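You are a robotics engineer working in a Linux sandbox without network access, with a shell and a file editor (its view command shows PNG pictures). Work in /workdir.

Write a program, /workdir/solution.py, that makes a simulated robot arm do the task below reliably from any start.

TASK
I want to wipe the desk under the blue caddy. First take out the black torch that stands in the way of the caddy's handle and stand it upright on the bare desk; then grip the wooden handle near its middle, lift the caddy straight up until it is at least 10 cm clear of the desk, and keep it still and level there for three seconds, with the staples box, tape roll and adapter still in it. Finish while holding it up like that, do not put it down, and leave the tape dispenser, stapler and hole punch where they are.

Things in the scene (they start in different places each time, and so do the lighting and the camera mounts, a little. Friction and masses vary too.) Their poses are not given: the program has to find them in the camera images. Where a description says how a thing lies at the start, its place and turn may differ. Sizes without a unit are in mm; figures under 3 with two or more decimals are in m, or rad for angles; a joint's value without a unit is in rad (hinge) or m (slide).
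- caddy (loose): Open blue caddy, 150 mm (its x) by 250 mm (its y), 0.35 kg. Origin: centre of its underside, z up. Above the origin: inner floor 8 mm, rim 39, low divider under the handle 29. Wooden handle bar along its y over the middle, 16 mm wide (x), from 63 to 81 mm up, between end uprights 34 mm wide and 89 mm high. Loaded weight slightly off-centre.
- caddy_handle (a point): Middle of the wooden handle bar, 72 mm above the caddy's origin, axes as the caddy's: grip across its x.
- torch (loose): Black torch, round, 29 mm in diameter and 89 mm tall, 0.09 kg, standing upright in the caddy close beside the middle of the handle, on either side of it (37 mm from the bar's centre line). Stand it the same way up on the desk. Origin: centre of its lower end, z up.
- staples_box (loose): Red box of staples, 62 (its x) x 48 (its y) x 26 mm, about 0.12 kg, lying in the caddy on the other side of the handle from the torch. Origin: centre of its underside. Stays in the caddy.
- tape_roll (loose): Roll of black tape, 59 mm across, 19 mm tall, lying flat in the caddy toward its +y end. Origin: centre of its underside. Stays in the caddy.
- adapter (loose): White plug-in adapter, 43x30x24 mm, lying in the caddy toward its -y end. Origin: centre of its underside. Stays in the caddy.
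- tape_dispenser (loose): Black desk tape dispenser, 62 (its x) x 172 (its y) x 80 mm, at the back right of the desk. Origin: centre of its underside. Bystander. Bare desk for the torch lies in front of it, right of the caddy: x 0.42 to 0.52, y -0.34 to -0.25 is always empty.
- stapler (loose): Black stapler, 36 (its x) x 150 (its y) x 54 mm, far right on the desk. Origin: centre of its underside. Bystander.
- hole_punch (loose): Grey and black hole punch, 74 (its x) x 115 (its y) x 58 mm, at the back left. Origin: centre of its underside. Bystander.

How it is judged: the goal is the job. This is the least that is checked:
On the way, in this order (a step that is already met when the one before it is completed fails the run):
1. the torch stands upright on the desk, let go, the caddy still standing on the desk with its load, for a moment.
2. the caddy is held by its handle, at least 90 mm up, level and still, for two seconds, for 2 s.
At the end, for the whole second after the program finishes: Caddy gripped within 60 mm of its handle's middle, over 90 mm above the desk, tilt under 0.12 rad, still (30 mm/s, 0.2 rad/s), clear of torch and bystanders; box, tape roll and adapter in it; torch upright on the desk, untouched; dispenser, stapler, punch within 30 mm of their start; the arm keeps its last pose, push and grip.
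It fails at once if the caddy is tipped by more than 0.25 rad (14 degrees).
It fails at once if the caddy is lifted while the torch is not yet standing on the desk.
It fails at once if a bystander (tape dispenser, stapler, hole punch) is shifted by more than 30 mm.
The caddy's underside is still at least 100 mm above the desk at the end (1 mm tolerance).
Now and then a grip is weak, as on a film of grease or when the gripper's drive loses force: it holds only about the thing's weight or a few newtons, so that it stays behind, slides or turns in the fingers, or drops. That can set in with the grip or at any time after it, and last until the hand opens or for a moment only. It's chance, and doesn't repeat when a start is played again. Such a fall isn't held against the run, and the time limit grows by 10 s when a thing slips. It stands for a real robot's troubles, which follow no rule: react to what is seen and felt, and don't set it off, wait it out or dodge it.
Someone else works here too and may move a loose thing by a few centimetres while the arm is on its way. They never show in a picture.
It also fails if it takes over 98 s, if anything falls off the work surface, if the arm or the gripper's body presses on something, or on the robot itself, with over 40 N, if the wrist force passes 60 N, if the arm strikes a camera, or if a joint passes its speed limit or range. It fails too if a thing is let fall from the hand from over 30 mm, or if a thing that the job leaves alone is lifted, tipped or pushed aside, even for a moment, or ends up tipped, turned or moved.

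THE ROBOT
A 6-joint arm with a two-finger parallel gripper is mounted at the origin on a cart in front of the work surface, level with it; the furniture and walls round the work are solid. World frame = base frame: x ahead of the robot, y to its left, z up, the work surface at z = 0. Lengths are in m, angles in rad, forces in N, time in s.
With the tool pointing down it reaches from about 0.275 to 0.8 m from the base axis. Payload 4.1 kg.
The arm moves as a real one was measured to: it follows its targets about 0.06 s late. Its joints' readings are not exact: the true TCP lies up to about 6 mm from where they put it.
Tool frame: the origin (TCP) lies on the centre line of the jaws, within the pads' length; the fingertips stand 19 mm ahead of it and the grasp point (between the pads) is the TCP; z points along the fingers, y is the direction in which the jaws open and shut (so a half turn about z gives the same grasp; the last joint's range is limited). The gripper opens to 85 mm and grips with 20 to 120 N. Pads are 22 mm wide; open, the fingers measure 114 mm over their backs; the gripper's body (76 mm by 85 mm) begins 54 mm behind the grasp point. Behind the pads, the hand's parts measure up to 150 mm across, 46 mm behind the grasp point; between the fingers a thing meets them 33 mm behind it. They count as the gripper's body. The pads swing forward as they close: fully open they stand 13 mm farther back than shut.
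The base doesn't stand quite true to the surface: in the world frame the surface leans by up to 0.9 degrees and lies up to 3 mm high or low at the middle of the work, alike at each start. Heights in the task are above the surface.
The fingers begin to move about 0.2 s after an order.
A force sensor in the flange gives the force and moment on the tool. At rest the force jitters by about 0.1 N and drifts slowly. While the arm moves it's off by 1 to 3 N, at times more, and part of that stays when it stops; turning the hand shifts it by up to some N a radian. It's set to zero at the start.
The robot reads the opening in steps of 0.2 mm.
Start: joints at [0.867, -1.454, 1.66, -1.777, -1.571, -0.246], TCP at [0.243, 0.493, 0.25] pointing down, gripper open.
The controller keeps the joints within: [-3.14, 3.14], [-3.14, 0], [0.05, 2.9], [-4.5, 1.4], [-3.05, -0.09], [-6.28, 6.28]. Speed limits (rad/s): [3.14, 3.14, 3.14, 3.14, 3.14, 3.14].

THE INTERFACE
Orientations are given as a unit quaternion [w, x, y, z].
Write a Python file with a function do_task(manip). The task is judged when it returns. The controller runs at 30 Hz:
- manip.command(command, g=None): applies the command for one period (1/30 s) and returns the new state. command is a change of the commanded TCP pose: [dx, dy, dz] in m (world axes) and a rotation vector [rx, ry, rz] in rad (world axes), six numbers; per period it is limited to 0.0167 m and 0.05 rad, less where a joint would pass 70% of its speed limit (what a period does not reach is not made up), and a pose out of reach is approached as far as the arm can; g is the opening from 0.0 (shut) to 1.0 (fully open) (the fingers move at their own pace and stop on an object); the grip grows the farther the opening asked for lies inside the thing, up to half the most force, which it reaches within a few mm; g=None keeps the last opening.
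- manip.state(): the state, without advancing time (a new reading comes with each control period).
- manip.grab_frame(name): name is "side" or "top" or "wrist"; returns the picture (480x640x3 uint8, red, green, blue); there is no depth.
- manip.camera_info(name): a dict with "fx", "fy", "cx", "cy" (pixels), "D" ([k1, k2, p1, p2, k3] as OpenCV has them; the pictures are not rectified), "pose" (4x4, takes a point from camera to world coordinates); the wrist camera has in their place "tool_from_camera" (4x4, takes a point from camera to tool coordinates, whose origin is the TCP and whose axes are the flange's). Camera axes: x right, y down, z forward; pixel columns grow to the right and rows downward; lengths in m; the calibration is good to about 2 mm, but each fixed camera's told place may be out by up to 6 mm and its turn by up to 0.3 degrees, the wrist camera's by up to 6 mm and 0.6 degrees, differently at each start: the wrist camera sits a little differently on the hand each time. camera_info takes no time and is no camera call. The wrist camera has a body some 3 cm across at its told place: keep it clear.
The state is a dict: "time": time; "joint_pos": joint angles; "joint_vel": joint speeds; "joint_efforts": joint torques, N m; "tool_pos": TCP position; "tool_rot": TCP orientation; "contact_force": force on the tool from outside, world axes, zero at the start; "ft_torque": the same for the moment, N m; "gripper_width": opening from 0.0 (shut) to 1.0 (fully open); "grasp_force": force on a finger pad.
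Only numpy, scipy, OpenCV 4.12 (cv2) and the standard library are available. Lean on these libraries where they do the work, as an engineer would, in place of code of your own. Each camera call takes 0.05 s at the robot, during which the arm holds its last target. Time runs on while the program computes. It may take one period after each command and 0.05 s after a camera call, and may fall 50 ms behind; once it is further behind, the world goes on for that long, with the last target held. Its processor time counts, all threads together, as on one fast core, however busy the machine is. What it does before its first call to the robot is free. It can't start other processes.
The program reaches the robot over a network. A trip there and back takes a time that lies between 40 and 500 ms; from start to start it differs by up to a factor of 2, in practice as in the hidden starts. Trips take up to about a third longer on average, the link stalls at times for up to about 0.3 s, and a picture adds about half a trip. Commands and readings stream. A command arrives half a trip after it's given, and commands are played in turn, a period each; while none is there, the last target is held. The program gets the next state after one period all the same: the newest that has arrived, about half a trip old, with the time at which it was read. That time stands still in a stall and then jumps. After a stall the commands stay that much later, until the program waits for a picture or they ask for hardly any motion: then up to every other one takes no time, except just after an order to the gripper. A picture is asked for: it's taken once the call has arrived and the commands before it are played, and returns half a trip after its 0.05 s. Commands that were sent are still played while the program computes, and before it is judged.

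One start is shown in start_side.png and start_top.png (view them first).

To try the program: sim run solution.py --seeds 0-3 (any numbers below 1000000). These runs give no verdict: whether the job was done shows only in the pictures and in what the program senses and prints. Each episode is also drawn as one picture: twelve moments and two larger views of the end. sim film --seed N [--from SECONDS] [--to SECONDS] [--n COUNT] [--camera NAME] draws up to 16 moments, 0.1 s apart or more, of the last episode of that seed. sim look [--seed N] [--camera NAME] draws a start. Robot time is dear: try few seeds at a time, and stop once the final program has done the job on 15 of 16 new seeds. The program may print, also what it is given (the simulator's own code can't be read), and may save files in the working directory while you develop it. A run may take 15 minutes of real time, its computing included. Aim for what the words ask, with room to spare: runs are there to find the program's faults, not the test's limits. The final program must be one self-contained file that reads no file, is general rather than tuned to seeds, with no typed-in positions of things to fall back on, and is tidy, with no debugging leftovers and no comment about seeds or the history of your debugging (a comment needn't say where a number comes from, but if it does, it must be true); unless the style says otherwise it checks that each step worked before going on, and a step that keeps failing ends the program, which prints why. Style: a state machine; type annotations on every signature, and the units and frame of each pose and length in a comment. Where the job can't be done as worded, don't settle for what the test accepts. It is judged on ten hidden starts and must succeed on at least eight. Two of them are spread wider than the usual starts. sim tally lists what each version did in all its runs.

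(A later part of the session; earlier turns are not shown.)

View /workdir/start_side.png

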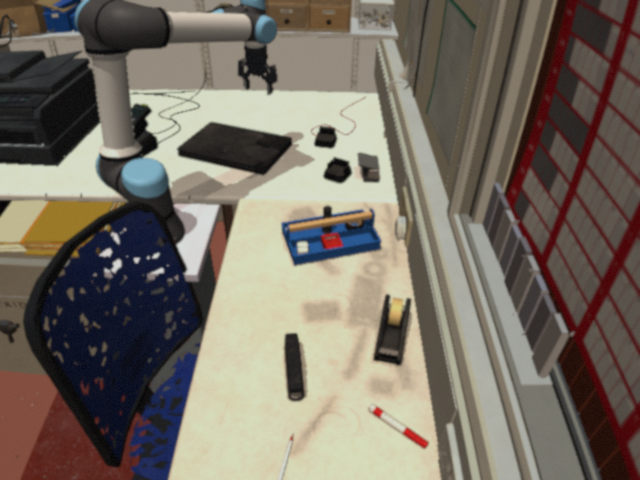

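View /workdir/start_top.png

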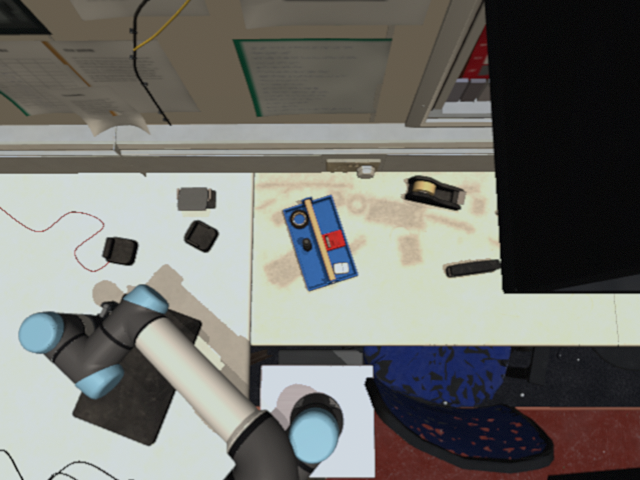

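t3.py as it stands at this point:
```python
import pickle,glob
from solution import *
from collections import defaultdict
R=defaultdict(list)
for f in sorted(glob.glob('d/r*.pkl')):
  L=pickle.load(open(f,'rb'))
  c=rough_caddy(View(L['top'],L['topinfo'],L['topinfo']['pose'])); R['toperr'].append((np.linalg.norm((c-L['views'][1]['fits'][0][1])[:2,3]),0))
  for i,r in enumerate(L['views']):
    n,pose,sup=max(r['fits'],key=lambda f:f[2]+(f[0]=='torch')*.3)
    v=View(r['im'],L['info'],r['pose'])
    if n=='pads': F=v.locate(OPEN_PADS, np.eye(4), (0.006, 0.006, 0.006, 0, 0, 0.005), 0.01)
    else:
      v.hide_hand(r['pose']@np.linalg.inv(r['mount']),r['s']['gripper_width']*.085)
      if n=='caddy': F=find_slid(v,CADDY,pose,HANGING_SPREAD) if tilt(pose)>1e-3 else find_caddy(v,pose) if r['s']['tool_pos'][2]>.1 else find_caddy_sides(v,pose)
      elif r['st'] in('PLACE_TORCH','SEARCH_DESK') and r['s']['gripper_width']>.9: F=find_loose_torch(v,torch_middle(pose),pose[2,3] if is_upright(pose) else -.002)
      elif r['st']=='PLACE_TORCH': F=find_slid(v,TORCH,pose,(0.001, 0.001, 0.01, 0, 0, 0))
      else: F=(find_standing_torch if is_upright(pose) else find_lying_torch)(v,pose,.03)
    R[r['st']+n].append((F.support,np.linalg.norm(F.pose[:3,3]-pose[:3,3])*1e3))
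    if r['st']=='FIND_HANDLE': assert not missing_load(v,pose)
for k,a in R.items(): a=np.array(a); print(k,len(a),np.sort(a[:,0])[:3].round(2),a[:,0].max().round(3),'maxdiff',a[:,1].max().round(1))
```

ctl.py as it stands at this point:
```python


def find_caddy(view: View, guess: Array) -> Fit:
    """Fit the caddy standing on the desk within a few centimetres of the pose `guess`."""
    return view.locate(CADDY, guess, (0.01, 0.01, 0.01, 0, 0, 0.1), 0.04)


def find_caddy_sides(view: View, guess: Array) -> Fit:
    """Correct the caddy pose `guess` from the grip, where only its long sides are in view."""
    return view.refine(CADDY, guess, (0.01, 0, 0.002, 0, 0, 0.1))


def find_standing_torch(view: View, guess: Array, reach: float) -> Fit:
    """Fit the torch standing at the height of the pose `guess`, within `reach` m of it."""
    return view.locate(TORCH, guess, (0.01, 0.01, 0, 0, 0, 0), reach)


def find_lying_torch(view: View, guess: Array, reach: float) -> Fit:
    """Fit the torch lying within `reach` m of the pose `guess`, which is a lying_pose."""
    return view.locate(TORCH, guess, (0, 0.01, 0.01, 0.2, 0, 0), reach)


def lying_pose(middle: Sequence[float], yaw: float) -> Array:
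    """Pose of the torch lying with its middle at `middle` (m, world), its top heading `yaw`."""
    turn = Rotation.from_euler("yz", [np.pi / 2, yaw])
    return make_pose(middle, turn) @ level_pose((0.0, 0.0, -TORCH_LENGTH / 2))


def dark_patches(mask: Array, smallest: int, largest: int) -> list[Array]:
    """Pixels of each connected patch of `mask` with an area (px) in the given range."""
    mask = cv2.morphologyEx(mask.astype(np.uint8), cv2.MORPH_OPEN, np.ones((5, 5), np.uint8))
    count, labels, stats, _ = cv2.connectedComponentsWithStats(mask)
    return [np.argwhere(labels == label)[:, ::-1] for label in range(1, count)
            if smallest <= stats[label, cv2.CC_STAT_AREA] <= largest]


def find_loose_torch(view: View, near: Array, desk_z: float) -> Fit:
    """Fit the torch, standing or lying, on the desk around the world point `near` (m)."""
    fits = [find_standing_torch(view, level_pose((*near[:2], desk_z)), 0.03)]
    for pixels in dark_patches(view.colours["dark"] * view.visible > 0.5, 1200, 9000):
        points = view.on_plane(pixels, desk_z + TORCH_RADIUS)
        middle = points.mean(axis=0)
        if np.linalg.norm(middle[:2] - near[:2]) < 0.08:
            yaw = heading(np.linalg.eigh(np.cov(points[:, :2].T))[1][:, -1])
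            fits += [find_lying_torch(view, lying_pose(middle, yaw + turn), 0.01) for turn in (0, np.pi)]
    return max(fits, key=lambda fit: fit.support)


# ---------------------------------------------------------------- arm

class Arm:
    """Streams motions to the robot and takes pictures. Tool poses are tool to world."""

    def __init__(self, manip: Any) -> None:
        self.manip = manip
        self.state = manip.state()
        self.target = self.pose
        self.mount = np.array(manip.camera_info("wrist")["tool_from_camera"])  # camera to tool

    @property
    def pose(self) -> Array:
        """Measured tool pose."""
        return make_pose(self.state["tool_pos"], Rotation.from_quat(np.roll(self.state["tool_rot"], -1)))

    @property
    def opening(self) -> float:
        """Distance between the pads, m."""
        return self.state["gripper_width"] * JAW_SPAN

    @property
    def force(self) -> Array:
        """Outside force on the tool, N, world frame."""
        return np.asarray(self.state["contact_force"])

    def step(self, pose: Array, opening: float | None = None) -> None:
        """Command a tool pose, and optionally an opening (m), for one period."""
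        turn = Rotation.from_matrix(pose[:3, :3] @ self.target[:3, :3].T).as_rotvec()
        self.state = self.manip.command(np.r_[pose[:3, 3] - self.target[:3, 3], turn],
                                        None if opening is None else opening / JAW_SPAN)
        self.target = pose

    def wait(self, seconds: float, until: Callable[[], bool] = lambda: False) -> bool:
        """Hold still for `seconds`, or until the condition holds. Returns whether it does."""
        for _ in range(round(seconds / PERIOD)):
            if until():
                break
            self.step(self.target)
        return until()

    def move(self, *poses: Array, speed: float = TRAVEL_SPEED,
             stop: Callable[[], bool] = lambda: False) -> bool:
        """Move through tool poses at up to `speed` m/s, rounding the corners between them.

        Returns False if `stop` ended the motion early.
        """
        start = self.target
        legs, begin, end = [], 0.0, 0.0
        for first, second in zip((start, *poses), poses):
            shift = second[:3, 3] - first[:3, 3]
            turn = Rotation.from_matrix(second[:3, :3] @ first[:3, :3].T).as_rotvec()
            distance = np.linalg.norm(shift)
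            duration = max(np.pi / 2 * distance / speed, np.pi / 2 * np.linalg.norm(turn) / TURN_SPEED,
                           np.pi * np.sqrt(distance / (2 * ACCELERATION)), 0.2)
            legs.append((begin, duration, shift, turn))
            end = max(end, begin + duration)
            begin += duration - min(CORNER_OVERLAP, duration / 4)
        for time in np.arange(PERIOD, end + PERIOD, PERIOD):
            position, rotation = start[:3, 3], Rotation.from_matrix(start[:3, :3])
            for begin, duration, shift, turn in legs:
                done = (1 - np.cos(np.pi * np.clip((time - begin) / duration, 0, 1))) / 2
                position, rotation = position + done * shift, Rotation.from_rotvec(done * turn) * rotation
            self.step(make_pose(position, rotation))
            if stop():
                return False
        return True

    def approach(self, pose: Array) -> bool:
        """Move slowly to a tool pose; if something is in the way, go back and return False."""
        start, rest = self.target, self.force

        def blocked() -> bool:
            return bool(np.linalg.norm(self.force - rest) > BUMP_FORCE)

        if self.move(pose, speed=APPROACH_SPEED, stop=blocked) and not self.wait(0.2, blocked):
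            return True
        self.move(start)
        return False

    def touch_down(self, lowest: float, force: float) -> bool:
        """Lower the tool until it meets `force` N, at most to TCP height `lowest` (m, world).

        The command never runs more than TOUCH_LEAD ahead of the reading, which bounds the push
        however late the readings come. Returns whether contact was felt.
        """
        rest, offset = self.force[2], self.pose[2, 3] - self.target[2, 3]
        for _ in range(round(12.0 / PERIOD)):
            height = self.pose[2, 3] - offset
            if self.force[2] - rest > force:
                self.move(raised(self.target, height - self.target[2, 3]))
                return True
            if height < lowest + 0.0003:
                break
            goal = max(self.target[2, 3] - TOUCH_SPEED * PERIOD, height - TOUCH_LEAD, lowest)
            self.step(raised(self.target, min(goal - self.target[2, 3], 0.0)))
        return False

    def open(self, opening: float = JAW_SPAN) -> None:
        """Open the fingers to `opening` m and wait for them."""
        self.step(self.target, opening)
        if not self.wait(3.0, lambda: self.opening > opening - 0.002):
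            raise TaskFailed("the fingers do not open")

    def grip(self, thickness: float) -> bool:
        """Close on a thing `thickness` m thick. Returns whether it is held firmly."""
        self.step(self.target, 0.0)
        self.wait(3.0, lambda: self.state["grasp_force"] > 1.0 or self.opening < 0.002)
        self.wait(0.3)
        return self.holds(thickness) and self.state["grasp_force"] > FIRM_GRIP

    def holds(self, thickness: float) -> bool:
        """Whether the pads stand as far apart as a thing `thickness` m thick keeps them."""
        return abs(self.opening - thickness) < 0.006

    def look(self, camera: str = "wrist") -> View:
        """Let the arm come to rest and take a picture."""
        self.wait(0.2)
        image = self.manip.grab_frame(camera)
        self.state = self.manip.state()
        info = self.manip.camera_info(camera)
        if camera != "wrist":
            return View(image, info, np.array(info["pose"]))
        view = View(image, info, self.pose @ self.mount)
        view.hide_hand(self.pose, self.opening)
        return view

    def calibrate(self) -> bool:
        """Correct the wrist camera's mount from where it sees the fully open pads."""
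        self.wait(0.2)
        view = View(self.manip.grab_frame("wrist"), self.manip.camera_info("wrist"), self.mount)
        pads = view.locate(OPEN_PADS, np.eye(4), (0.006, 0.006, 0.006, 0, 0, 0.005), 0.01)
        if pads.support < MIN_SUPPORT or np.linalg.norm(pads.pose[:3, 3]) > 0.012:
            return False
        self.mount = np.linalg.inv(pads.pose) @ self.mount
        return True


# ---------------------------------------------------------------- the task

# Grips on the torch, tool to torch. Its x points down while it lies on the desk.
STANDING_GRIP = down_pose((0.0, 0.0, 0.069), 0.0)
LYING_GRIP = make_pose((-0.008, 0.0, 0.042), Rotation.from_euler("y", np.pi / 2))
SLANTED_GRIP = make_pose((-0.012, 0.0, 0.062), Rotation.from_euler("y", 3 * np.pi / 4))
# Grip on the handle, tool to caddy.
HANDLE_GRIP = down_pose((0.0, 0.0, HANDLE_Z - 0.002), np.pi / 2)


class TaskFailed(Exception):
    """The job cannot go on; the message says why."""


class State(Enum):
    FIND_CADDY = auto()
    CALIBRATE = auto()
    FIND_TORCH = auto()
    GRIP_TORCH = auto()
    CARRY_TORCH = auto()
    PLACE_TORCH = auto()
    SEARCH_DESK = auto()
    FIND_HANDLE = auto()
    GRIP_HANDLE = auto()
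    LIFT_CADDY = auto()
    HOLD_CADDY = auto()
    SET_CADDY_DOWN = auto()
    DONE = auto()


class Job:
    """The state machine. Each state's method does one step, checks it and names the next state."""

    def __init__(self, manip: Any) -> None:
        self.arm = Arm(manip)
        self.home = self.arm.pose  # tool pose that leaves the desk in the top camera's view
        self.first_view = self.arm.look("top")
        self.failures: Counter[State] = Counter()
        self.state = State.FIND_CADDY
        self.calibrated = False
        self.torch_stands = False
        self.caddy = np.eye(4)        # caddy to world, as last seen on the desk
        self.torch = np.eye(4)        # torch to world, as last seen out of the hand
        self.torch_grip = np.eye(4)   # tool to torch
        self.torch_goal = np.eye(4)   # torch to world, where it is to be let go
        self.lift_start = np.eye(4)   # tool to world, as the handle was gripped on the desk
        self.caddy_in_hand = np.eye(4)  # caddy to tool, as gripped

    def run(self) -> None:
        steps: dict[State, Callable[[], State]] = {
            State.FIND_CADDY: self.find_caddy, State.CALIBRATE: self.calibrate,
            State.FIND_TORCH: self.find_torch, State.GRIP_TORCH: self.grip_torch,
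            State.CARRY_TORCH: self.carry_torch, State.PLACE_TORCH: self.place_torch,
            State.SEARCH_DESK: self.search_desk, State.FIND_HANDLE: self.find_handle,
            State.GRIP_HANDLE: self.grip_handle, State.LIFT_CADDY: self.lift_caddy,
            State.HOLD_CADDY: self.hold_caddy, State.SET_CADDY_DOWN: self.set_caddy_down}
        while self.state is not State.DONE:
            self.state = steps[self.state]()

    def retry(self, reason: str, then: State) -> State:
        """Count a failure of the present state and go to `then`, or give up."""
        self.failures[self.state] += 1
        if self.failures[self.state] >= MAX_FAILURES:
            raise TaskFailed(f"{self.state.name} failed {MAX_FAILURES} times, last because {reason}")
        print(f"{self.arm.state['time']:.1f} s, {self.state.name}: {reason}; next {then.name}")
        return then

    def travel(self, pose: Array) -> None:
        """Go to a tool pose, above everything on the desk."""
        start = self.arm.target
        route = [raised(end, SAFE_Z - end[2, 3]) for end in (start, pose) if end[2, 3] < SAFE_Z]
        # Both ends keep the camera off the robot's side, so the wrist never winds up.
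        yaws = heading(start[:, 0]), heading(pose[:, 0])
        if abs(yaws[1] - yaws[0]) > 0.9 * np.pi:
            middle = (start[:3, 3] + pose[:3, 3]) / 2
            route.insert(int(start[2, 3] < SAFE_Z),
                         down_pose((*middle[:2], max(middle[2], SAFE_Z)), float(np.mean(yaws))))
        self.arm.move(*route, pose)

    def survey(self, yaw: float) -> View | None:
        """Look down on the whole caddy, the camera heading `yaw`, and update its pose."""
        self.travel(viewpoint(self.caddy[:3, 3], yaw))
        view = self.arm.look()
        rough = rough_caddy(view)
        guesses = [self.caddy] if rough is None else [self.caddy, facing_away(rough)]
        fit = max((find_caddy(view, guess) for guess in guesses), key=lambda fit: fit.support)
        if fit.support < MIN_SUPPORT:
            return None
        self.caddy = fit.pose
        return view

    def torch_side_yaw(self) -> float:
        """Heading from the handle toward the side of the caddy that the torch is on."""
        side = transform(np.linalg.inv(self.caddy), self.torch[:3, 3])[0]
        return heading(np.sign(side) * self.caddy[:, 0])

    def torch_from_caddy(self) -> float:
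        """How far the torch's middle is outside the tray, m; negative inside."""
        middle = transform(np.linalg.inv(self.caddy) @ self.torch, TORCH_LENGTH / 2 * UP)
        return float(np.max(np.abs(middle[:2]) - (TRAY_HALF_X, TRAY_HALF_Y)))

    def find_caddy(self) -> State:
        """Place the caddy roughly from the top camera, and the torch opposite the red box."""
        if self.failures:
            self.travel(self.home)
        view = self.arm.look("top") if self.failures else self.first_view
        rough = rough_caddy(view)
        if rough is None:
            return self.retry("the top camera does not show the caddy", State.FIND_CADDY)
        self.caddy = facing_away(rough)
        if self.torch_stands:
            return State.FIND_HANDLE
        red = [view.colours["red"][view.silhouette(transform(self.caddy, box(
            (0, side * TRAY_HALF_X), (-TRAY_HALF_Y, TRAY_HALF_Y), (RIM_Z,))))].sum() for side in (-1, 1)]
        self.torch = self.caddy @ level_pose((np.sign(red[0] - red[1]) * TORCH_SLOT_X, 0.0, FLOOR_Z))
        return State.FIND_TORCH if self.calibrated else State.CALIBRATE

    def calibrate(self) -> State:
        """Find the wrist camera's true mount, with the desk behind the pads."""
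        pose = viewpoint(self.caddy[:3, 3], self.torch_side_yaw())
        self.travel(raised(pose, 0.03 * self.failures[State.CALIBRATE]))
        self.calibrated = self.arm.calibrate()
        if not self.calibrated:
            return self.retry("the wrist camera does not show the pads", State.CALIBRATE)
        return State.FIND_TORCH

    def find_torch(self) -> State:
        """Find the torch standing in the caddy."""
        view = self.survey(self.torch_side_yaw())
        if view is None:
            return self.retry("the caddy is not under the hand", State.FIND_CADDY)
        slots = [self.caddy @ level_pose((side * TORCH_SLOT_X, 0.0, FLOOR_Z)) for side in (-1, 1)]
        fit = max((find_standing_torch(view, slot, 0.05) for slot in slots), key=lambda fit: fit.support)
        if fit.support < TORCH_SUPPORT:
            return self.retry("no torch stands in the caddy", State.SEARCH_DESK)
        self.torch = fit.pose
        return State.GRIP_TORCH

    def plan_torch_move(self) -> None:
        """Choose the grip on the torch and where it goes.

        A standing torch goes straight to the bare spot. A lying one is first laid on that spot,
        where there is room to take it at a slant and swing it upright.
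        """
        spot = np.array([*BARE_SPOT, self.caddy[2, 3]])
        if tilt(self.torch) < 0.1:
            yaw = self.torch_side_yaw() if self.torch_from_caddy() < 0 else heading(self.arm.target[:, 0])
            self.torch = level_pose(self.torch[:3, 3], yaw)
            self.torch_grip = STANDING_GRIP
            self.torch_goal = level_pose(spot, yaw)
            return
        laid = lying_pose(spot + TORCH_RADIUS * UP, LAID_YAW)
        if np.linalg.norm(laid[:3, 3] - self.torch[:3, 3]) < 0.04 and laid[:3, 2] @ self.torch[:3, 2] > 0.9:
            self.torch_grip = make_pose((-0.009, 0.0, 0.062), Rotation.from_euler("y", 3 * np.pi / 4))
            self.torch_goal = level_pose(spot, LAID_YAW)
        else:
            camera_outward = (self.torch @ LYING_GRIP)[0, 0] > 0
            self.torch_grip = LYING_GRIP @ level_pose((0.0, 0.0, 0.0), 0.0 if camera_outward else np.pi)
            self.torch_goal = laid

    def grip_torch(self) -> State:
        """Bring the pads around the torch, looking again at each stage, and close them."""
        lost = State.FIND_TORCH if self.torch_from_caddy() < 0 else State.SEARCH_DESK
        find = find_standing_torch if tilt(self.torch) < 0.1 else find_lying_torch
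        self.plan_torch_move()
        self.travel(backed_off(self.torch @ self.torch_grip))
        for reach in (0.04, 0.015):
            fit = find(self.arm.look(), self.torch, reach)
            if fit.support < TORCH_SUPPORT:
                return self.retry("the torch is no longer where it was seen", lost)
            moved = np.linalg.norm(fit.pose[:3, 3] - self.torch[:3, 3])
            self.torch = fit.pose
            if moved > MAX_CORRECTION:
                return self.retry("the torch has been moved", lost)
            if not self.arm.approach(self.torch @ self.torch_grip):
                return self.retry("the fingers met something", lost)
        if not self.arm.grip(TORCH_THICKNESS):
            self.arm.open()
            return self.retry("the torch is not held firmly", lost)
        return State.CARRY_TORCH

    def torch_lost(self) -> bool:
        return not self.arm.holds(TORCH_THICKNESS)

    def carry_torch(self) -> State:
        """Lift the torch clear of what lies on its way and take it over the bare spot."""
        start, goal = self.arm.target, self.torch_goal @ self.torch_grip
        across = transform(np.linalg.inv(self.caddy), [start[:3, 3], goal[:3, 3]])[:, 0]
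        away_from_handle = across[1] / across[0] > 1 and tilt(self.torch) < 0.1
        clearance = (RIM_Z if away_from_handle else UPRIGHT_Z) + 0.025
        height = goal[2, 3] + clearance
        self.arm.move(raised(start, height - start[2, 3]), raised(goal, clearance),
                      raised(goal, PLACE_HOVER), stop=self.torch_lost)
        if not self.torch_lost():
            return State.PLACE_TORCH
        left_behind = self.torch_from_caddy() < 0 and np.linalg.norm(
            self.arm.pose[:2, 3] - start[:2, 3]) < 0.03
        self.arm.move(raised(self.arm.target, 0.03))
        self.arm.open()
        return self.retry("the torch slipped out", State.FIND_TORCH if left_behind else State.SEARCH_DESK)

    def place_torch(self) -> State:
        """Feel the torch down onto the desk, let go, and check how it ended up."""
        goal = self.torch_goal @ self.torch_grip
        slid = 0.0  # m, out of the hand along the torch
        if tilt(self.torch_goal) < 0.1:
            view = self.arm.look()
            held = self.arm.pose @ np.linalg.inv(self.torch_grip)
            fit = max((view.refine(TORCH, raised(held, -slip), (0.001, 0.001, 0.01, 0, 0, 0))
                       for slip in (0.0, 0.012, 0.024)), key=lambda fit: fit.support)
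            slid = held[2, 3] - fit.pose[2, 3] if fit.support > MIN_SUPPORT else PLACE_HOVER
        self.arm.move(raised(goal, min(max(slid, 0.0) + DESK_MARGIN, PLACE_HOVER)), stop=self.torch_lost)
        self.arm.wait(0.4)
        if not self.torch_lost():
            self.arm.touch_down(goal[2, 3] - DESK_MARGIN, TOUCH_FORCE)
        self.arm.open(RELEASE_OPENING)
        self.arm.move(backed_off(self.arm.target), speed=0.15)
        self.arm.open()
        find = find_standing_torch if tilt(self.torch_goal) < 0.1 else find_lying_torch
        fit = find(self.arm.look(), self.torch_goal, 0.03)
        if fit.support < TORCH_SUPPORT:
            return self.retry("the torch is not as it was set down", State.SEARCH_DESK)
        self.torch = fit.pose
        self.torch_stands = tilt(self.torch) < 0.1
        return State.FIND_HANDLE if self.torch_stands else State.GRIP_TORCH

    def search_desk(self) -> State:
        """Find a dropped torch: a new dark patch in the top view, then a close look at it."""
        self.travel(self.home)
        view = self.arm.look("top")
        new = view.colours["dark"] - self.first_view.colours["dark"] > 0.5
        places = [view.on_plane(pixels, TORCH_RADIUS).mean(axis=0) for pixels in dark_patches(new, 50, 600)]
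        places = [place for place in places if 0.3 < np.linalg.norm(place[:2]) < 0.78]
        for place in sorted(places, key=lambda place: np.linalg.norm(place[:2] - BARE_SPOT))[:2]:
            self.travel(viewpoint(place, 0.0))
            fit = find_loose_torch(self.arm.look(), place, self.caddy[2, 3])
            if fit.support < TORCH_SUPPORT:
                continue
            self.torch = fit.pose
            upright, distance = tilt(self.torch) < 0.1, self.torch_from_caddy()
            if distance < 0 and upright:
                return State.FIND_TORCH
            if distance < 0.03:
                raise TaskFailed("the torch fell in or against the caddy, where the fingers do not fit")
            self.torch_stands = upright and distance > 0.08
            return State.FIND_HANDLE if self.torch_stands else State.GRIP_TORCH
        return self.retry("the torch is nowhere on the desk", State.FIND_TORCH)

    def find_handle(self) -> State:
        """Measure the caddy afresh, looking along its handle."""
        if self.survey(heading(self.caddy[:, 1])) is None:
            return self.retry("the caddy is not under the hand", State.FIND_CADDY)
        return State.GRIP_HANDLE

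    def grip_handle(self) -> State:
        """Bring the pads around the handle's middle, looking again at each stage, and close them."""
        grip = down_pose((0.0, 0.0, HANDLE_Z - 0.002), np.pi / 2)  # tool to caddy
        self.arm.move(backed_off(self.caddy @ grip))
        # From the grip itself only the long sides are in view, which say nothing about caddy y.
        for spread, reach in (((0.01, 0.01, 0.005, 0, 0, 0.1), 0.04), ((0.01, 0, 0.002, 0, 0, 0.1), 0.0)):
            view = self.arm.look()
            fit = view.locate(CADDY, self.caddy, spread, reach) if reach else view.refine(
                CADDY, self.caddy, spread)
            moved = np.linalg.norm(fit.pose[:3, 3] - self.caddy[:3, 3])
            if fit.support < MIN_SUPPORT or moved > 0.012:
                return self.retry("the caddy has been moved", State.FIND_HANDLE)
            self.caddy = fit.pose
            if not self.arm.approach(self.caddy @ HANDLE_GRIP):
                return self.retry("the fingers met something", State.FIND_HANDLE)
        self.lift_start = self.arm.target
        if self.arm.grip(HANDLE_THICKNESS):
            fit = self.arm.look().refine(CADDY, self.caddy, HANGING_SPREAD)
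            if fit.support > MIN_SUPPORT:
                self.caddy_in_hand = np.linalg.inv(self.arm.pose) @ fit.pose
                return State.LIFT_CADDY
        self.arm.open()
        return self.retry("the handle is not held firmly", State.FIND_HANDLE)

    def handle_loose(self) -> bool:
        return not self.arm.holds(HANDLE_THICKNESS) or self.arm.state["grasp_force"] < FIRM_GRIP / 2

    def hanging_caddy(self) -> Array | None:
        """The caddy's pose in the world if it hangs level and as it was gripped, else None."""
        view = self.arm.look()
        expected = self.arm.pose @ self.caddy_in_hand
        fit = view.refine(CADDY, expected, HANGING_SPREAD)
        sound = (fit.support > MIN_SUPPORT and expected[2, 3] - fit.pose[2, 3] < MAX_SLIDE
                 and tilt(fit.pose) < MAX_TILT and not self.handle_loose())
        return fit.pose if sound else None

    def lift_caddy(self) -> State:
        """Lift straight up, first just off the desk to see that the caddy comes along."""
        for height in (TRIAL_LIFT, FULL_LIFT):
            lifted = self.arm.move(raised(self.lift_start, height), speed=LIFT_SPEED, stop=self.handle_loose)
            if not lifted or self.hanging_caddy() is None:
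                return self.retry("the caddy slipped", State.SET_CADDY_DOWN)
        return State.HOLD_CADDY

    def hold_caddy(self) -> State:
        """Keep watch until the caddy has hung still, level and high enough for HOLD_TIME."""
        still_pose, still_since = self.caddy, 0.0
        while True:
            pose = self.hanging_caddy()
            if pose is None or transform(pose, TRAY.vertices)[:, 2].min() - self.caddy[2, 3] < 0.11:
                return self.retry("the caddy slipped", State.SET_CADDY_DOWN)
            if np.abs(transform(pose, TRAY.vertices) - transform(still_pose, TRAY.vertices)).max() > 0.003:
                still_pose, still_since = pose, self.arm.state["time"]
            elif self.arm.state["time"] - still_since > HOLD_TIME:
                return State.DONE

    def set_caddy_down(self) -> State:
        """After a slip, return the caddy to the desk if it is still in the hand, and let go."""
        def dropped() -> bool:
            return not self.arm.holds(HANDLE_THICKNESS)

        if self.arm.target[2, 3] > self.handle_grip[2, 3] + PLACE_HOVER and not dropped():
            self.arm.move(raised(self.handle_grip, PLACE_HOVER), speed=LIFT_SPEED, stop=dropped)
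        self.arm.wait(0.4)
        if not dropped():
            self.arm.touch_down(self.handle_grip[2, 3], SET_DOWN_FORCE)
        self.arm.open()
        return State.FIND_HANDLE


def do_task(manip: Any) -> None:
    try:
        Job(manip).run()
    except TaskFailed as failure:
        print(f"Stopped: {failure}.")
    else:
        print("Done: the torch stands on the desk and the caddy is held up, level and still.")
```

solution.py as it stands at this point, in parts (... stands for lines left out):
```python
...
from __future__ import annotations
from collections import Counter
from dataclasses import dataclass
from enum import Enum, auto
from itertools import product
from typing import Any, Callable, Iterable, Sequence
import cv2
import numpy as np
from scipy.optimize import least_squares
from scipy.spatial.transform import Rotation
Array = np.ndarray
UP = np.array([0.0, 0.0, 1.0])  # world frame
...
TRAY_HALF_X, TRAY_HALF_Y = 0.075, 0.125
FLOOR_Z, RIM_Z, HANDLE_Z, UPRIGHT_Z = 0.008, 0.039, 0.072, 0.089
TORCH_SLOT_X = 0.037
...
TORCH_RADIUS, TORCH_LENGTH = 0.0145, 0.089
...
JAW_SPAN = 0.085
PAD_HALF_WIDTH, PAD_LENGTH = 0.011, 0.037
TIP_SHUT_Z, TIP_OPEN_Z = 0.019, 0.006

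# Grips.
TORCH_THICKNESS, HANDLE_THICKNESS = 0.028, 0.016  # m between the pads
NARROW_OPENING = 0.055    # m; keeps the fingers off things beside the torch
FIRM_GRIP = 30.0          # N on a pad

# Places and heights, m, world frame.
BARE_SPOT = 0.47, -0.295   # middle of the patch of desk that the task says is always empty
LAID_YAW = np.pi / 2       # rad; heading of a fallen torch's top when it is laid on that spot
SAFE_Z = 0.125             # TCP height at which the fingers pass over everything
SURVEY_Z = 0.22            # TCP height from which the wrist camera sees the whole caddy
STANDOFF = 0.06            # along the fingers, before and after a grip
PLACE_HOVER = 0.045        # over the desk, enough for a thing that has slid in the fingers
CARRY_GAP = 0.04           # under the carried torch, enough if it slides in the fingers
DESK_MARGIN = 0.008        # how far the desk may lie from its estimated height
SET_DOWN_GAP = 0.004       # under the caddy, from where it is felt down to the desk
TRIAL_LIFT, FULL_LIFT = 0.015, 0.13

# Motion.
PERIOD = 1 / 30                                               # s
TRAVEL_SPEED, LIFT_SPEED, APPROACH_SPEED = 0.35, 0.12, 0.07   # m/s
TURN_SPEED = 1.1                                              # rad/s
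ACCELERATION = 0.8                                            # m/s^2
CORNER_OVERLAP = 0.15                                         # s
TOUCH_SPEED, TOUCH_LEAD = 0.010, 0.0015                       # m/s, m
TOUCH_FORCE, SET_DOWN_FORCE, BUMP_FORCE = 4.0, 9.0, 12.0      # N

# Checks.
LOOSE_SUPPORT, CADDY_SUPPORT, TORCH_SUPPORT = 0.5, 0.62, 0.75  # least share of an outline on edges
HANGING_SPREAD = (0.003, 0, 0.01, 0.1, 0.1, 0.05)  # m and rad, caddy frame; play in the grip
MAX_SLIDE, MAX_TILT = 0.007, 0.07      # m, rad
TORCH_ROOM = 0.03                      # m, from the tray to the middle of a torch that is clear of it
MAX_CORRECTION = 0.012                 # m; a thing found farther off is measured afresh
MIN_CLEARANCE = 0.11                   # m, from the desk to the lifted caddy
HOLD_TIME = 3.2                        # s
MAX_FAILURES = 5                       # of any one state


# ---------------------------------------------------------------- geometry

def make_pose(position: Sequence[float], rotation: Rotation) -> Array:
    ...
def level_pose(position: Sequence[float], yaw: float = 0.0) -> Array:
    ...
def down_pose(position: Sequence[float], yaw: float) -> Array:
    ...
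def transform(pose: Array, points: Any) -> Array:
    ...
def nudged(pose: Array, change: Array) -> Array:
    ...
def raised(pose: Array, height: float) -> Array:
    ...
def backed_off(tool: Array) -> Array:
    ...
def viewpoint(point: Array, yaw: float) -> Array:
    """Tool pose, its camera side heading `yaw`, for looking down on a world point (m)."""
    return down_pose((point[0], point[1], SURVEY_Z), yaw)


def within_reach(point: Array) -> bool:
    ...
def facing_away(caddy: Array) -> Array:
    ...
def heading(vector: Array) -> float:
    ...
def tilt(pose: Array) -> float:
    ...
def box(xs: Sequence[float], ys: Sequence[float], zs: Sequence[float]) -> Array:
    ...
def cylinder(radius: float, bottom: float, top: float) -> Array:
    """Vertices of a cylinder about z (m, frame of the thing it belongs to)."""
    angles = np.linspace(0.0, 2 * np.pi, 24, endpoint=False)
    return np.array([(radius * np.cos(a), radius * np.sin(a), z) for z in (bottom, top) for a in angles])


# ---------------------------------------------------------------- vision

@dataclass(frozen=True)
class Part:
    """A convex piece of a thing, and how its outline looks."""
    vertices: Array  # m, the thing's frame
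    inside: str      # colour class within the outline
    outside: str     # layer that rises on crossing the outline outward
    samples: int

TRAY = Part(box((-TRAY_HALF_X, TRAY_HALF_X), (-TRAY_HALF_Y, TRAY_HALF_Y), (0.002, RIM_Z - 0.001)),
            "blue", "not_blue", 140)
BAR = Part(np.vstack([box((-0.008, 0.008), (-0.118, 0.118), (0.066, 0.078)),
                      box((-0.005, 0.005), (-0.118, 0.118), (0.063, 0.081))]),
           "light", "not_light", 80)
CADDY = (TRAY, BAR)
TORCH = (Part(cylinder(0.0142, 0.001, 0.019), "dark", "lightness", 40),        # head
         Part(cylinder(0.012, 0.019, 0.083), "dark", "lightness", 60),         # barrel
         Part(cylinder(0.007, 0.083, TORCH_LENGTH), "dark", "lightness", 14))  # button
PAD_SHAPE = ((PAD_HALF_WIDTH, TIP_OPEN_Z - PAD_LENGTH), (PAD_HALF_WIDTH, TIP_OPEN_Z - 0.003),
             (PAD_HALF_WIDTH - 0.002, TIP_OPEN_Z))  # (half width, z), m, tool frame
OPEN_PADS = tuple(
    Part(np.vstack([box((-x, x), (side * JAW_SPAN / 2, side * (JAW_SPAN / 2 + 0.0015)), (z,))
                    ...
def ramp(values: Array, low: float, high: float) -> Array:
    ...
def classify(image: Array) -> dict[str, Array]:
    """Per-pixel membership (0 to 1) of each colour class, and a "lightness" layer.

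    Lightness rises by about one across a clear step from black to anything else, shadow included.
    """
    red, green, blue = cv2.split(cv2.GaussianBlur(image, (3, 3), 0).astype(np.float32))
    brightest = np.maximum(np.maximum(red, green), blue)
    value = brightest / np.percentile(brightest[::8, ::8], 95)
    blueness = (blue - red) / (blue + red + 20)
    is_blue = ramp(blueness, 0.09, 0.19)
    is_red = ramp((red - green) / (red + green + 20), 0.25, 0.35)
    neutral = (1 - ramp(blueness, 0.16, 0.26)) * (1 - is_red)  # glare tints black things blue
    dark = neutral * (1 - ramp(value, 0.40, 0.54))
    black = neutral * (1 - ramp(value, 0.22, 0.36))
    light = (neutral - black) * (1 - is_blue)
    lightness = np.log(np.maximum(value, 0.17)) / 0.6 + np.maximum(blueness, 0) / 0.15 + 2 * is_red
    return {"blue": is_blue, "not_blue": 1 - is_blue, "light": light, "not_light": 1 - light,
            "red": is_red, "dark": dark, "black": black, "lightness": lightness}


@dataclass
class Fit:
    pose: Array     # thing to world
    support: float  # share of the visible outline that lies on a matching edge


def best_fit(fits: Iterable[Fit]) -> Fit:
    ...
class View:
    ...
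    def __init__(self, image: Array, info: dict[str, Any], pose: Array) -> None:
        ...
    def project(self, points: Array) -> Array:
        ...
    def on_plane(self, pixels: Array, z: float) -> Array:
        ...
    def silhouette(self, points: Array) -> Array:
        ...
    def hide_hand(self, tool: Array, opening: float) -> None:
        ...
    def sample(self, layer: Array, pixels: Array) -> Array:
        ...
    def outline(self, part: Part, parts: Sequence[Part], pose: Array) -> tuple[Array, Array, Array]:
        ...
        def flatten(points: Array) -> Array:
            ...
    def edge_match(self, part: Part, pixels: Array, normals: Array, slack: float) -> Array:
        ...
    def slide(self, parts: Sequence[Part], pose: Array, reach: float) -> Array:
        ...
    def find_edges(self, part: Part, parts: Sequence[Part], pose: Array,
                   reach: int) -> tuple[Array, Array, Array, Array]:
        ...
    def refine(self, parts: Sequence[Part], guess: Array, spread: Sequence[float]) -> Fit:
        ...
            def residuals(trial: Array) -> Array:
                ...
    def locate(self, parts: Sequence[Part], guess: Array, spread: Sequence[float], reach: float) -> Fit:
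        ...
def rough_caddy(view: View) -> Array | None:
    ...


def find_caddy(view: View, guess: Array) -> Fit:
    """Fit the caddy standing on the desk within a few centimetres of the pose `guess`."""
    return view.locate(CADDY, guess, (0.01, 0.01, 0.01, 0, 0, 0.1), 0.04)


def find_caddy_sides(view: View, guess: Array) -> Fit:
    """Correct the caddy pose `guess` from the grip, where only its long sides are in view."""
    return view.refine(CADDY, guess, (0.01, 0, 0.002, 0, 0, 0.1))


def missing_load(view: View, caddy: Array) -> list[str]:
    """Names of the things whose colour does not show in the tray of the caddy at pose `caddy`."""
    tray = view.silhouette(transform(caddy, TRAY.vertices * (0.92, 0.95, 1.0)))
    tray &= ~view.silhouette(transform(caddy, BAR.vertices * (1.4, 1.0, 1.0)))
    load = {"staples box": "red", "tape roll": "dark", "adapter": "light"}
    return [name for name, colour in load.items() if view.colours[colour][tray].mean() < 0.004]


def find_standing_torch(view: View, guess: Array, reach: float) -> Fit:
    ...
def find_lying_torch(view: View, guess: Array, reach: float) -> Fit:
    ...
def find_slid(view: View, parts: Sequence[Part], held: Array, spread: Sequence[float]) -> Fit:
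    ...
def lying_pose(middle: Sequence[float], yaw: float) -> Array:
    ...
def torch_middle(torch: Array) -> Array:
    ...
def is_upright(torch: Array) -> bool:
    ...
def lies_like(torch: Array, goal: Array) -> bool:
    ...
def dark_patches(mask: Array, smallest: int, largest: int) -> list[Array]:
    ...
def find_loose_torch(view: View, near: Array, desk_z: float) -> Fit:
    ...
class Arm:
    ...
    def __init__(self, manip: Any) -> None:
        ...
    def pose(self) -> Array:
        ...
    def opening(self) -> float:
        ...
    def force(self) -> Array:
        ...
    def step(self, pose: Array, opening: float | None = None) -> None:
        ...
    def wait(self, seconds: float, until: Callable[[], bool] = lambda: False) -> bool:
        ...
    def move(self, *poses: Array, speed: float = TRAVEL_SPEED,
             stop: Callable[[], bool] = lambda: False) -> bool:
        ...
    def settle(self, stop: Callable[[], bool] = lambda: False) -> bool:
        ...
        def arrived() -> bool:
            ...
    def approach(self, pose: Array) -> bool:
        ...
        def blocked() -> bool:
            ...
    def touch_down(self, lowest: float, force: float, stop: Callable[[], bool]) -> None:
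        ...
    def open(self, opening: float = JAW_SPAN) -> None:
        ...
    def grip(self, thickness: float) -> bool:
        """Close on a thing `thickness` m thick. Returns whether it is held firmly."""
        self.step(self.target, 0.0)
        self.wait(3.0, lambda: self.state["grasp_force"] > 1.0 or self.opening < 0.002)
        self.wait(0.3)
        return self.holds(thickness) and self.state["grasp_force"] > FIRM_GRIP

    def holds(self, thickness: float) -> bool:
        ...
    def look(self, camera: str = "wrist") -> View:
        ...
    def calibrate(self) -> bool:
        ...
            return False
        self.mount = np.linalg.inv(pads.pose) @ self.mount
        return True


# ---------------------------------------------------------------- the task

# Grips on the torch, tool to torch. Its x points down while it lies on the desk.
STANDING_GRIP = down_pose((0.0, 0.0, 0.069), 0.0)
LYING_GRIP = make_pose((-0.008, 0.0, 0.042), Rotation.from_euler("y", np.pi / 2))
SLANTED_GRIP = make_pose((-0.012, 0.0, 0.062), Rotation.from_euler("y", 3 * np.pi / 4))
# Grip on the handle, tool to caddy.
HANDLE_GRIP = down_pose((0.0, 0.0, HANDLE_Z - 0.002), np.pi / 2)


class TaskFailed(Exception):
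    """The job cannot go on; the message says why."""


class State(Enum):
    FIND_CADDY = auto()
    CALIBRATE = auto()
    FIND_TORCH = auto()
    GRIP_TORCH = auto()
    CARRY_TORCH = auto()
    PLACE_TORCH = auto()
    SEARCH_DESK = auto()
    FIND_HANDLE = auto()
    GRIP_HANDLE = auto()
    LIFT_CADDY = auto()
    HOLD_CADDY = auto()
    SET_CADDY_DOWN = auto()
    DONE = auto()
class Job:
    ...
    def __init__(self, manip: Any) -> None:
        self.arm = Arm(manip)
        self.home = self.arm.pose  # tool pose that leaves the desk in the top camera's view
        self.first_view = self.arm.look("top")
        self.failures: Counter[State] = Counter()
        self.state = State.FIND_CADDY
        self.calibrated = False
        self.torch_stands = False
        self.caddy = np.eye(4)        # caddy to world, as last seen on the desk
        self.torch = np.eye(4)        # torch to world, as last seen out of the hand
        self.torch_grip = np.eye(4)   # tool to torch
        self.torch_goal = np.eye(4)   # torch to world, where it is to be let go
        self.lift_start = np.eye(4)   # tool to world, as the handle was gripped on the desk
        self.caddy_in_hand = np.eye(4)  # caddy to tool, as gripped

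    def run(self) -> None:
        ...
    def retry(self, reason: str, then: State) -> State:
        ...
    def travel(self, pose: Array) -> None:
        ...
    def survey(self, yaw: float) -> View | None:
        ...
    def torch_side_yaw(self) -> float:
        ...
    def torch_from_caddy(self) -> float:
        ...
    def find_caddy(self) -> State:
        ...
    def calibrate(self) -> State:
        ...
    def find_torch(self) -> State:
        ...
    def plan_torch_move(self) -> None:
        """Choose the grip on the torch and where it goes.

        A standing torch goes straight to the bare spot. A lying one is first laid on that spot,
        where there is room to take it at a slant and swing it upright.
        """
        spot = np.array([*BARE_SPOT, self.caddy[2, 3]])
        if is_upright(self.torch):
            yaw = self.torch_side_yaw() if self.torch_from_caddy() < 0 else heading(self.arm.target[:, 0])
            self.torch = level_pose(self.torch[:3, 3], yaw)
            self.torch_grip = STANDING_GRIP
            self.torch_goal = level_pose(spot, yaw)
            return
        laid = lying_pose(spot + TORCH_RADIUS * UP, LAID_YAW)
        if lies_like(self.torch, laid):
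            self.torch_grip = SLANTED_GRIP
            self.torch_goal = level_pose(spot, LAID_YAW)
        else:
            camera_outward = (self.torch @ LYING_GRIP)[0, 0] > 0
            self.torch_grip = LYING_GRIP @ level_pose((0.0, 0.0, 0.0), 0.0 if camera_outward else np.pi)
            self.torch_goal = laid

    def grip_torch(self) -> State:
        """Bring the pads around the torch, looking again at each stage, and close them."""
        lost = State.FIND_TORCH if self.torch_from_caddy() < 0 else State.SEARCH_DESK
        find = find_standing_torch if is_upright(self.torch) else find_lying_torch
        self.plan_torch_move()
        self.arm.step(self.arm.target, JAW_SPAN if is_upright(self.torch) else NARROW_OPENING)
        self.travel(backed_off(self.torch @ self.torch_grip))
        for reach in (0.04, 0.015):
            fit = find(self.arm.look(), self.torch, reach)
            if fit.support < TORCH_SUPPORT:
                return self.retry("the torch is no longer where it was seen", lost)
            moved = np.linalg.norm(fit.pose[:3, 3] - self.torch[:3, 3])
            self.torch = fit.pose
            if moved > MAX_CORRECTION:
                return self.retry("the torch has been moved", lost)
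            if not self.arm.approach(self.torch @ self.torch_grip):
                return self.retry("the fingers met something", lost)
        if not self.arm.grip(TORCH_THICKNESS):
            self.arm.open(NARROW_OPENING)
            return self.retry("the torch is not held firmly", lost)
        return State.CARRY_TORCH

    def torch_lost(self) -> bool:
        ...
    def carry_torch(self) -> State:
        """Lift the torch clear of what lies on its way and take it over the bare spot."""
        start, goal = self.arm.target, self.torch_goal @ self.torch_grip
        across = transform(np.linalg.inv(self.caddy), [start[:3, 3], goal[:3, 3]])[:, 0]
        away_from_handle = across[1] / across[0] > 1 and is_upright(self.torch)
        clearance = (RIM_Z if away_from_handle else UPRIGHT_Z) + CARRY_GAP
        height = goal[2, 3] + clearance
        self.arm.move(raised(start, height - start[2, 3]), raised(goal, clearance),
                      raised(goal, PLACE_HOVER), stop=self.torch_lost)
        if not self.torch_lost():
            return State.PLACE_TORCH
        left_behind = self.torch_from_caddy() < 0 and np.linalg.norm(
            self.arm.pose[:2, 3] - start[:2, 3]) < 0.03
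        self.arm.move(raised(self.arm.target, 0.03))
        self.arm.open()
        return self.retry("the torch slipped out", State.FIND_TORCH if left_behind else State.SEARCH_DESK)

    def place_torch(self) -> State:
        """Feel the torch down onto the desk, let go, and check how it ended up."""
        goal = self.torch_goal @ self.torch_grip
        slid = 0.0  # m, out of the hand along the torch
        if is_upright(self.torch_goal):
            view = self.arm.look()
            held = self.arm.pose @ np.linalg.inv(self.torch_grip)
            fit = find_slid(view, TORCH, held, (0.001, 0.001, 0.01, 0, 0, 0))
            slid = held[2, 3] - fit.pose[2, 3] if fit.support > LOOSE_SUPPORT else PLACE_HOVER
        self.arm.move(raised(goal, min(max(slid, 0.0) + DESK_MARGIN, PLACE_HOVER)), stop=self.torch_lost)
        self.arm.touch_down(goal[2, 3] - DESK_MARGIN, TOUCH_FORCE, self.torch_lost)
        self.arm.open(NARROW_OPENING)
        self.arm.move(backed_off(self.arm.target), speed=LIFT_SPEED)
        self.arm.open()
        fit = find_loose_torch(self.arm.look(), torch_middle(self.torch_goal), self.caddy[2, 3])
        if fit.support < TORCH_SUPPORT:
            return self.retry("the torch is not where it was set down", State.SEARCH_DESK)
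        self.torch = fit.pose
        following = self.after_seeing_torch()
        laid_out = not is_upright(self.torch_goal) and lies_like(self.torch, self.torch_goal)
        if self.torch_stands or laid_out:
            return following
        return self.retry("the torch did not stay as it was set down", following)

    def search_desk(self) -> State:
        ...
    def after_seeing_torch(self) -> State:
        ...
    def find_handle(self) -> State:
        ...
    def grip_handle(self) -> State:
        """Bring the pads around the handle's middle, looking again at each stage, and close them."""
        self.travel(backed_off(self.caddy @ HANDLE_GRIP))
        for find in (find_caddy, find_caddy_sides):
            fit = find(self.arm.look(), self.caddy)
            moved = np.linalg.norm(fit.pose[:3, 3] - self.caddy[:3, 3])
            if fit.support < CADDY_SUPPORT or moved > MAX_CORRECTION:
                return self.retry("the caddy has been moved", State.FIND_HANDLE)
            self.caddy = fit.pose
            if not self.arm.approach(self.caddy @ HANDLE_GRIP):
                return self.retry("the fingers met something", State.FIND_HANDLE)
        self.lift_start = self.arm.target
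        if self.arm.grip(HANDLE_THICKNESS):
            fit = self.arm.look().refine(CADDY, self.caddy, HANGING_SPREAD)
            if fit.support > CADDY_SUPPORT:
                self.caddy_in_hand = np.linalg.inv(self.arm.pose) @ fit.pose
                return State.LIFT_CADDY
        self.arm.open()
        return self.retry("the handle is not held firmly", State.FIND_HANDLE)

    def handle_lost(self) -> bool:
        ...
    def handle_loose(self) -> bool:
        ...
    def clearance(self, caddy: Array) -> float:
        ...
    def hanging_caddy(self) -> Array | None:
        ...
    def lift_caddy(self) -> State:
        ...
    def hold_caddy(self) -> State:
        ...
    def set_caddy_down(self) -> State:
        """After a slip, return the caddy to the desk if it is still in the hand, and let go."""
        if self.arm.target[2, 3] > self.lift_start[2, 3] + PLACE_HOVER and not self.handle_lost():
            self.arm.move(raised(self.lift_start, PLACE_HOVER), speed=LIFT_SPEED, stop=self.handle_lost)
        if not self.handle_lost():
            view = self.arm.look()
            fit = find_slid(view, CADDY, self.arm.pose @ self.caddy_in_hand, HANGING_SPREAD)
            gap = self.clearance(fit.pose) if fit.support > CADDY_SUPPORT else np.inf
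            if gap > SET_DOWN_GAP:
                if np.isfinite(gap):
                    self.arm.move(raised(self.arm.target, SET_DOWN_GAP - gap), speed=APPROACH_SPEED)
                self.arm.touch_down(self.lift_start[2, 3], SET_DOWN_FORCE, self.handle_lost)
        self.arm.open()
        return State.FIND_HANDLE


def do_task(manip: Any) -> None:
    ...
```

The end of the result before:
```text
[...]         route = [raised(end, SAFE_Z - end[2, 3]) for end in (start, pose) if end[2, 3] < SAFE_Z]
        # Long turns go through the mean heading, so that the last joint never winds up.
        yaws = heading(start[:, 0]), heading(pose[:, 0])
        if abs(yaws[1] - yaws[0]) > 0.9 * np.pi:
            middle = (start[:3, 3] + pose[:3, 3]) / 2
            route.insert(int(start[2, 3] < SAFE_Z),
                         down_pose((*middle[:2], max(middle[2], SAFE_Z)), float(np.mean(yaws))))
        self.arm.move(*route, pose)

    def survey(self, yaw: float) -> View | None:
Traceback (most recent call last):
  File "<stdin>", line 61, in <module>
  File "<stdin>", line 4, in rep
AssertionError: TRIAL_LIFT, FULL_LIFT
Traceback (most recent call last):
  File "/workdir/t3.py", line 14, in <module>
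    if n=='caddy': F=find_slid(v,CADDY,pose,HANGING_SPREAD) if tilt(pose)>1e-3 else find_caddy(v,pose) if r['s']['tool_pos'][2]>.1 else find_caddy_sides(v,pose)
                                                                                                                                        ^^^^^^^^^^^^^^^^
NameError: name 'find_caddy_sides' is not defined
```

```bash
cd /workdir; python3 - <<'E'
s=open('solution.py').read()
def rep(a,b):
    global s
    assert s.count(a)==1,a
    s=s.replace(a,b)
def cut(a,b,new):
    global s
    i=s.index(a); j=s.index(b,i); s=s[:i]+new+s[j:]
cut('    is_blue = ramp','@dataclass\nclass Fit','''    blueness = (blue - red) / (blue + red + 20)
    is_blue = ramp(blueness, 0.09, 0.19)
    is_red = ramp((red - green) / (red + green + 20), 0.25, 0.35)
    neutral = (1 - ramp(blueness, 0.16, 0.26)) * (1 - is_red)  # glare tints black things blue
    dark = neutral * (1 - ramp(value, 0.40, 0.54))
    black = neutral * (1 - ramp(value, 0.22, 0.36))
    light = (neutral - black) * (1 - is_blue)
    lightness = np.log(np.maximum(value, 0.17)) / 0.6 + np.maximum(blueness, 0) / 0.15 + 2 * is_red
    return {"blue": is_blue, "not_blue": 1 - is_blue, "light": light, "not_light": 1 - light,
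            "red": is_red, "dark": dark, "black": black, "lightness": lightness}


''')
cut('''        grip = down_pose((0.0, 0.0, HANDLE_Z''','            moved = np.linalg.norm(fit.pose[:3, 3] - self.caddy','''        self.travel(backed_off(self.caddy @ HANDLE_GRIP))
        for find in (find_caddy, find_caddy_sides):
            fit = find(self.arm.look(), self.caddy)
''')
rep('self.arm.approach(self.caddy @ grip)','self.arm.approach(self.caddy @ HANDLE_GRIP)')
rep('''def missing_load(''','''def find_caddy_sides(view: View, guess: Array) -> Fit:
    """Correct the caddy pose `guess` from the grip, where only its long sides are in view."""
    return view.refine(CADDY, guess, (0.01, 0, 0.002, 0, 0, 0.1))


def missing_load(''')
s=s.replace('self.handle_grip','self.lift_start')
rep('self.lift_start = np.eye(4)  #','self.lift_start = np.eye(4)   #')
rep('TORCH_GRIP_Z = 0.069      # m, torch frame\n','')
rep('''class TaskFailed(''','''# Grips on the torch, tool to torch. Its x points down while it lies on the desk.
STANDING_GRIP = down_pose((0.0, 0.0, 0.069), 0.0)
LYING_GRIP = make_pose((-0.008, 0.0, 0.042), Rotation.from_euler("y", np.pi / 2))
SLANTED_GRIP = make_pose((-0.012, 0.0, 0.062), Rotation.from_euler("y", 3 * np.pi / 4))
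# Grip on the handle, tool to caddy.
HANDLE_GRIP = down_pose((0.0, 0.0, HANDLE_Z - 0.002), np.pi / 2)


class TaskFailed(''')
rep('self.torch_grip = down_pose((0.0, 0.0, TORCH_GRIP_Z), 0.0)','self.torch_grip = STANDING_GRIP')
rep('self.torch_grip = make_pose((-0.012, 0.0, 0.062), Rotation.from_euler("y", 3 * np.pi / 4))','self.torch_grip = SLANTED_GRIP')
cut('            self.torch_grip = make_pose((-0.008','            self.torch_goal = laid','''            camera_outward = (self.torch @ LYING_GRIP)[0, 0] > 0
            self.torch_grip = LYING_GRIP @ level_pose((0.0, 0.0, 0.0), 0.0 if camera_outward else np.pi)
''')
s=s.replace('moved > 0.012','moved > MAX_CORRECTION')
rep('MIN_CLEARANCE =','MAX_CORRECTION = 0.012                 # m; a thing found farther off is measured afresh\nMIN_CLEARANCE =')
cut('''            if gap < 0.004:''','''        self.arm.open()
        return State.FIND_HANDLE


def do_task''','''            if gap > SET_DOWN_GAP:
                if np.isfinite(gap):
                    self.arm.move(raised(self.arm.target, SET_DOWN_GAP - gap), speed=APPROACH_SPEED)
                self.arm.touch_down(self.lift_start[2, 3], SET_DOWN_FORCE, self.handle_lost)
''')
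rep('TRIAL_LIFT, FULL_LIFT =','SET_DOWN_GAP = 0.004       # under the caddy, from where it is felt down to the desk\nTRIAL_LIFT, FULL_LIFT =')
rep('''BARE_SPOT = (0.47, -0.295)  # in the patch of desk that the task says is always empty''','''BARE_SPOT = 0.47, -0.295   # middle of the patch of desk that the task says is always empty''')
rep('speed=0.15)','speed=LIFT_SPEED)')
rep('"""Tool pose from which the wrist camera, heading `yaw`, looks down on a world point (m)."""','"""Tool pose, its camera side heading `yaw`, for looking down on a world point (m)."""')
rep('self.state["grasp_force"] > FIRM_GRIP or self.opening < 0.002','self.state["grasp_force"] > 1.0 or self.opening < 0.002')
open('solution.py','w').write(s)
E
python3 t3.py; awk 'length>110' solution.py
```

```text
toperr 17 [0. 0. 0.] 0.012 maxdiff 0.0
CALIBRATEpads 17 [0.68 0.72 0.73] 0.783 maxdiff 0.1
FIND_TORCHtorch 19 [1. 1. 1.] 1.0 maxdiff 0.1
GRIP_TORCHtorch 42 [0.9  0.94 0.96] 1.0 maxdiff 0.3
PLACE_TORCHtorch 35 [0.9 1.  1. ] 1.0 maxdiff 1.3
FIND_HANDLEcaddy 20 [0.88 0.88 0.89] 0.932 maxdiff 0.3
GRIP_HANDLEcaddy 60 [0.79 0.81 0.82] 1.0 maxdiff 1.8
LIFT_CADDYcaddy 38 [0.91 0.91 0.94] 1.0 maxdiff 0.2
HOLD_CADDYcaddy 102 [0.91 0.91 0.91] 0.988 maxdiff 0.2
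SET_CADDY_DOWNcaddy 2 [0.92 0.94] 0.935 maxdiff 0.1
SEARCH_DESKtorch 1 [1.] 1.0 maxdiff 0.3
```

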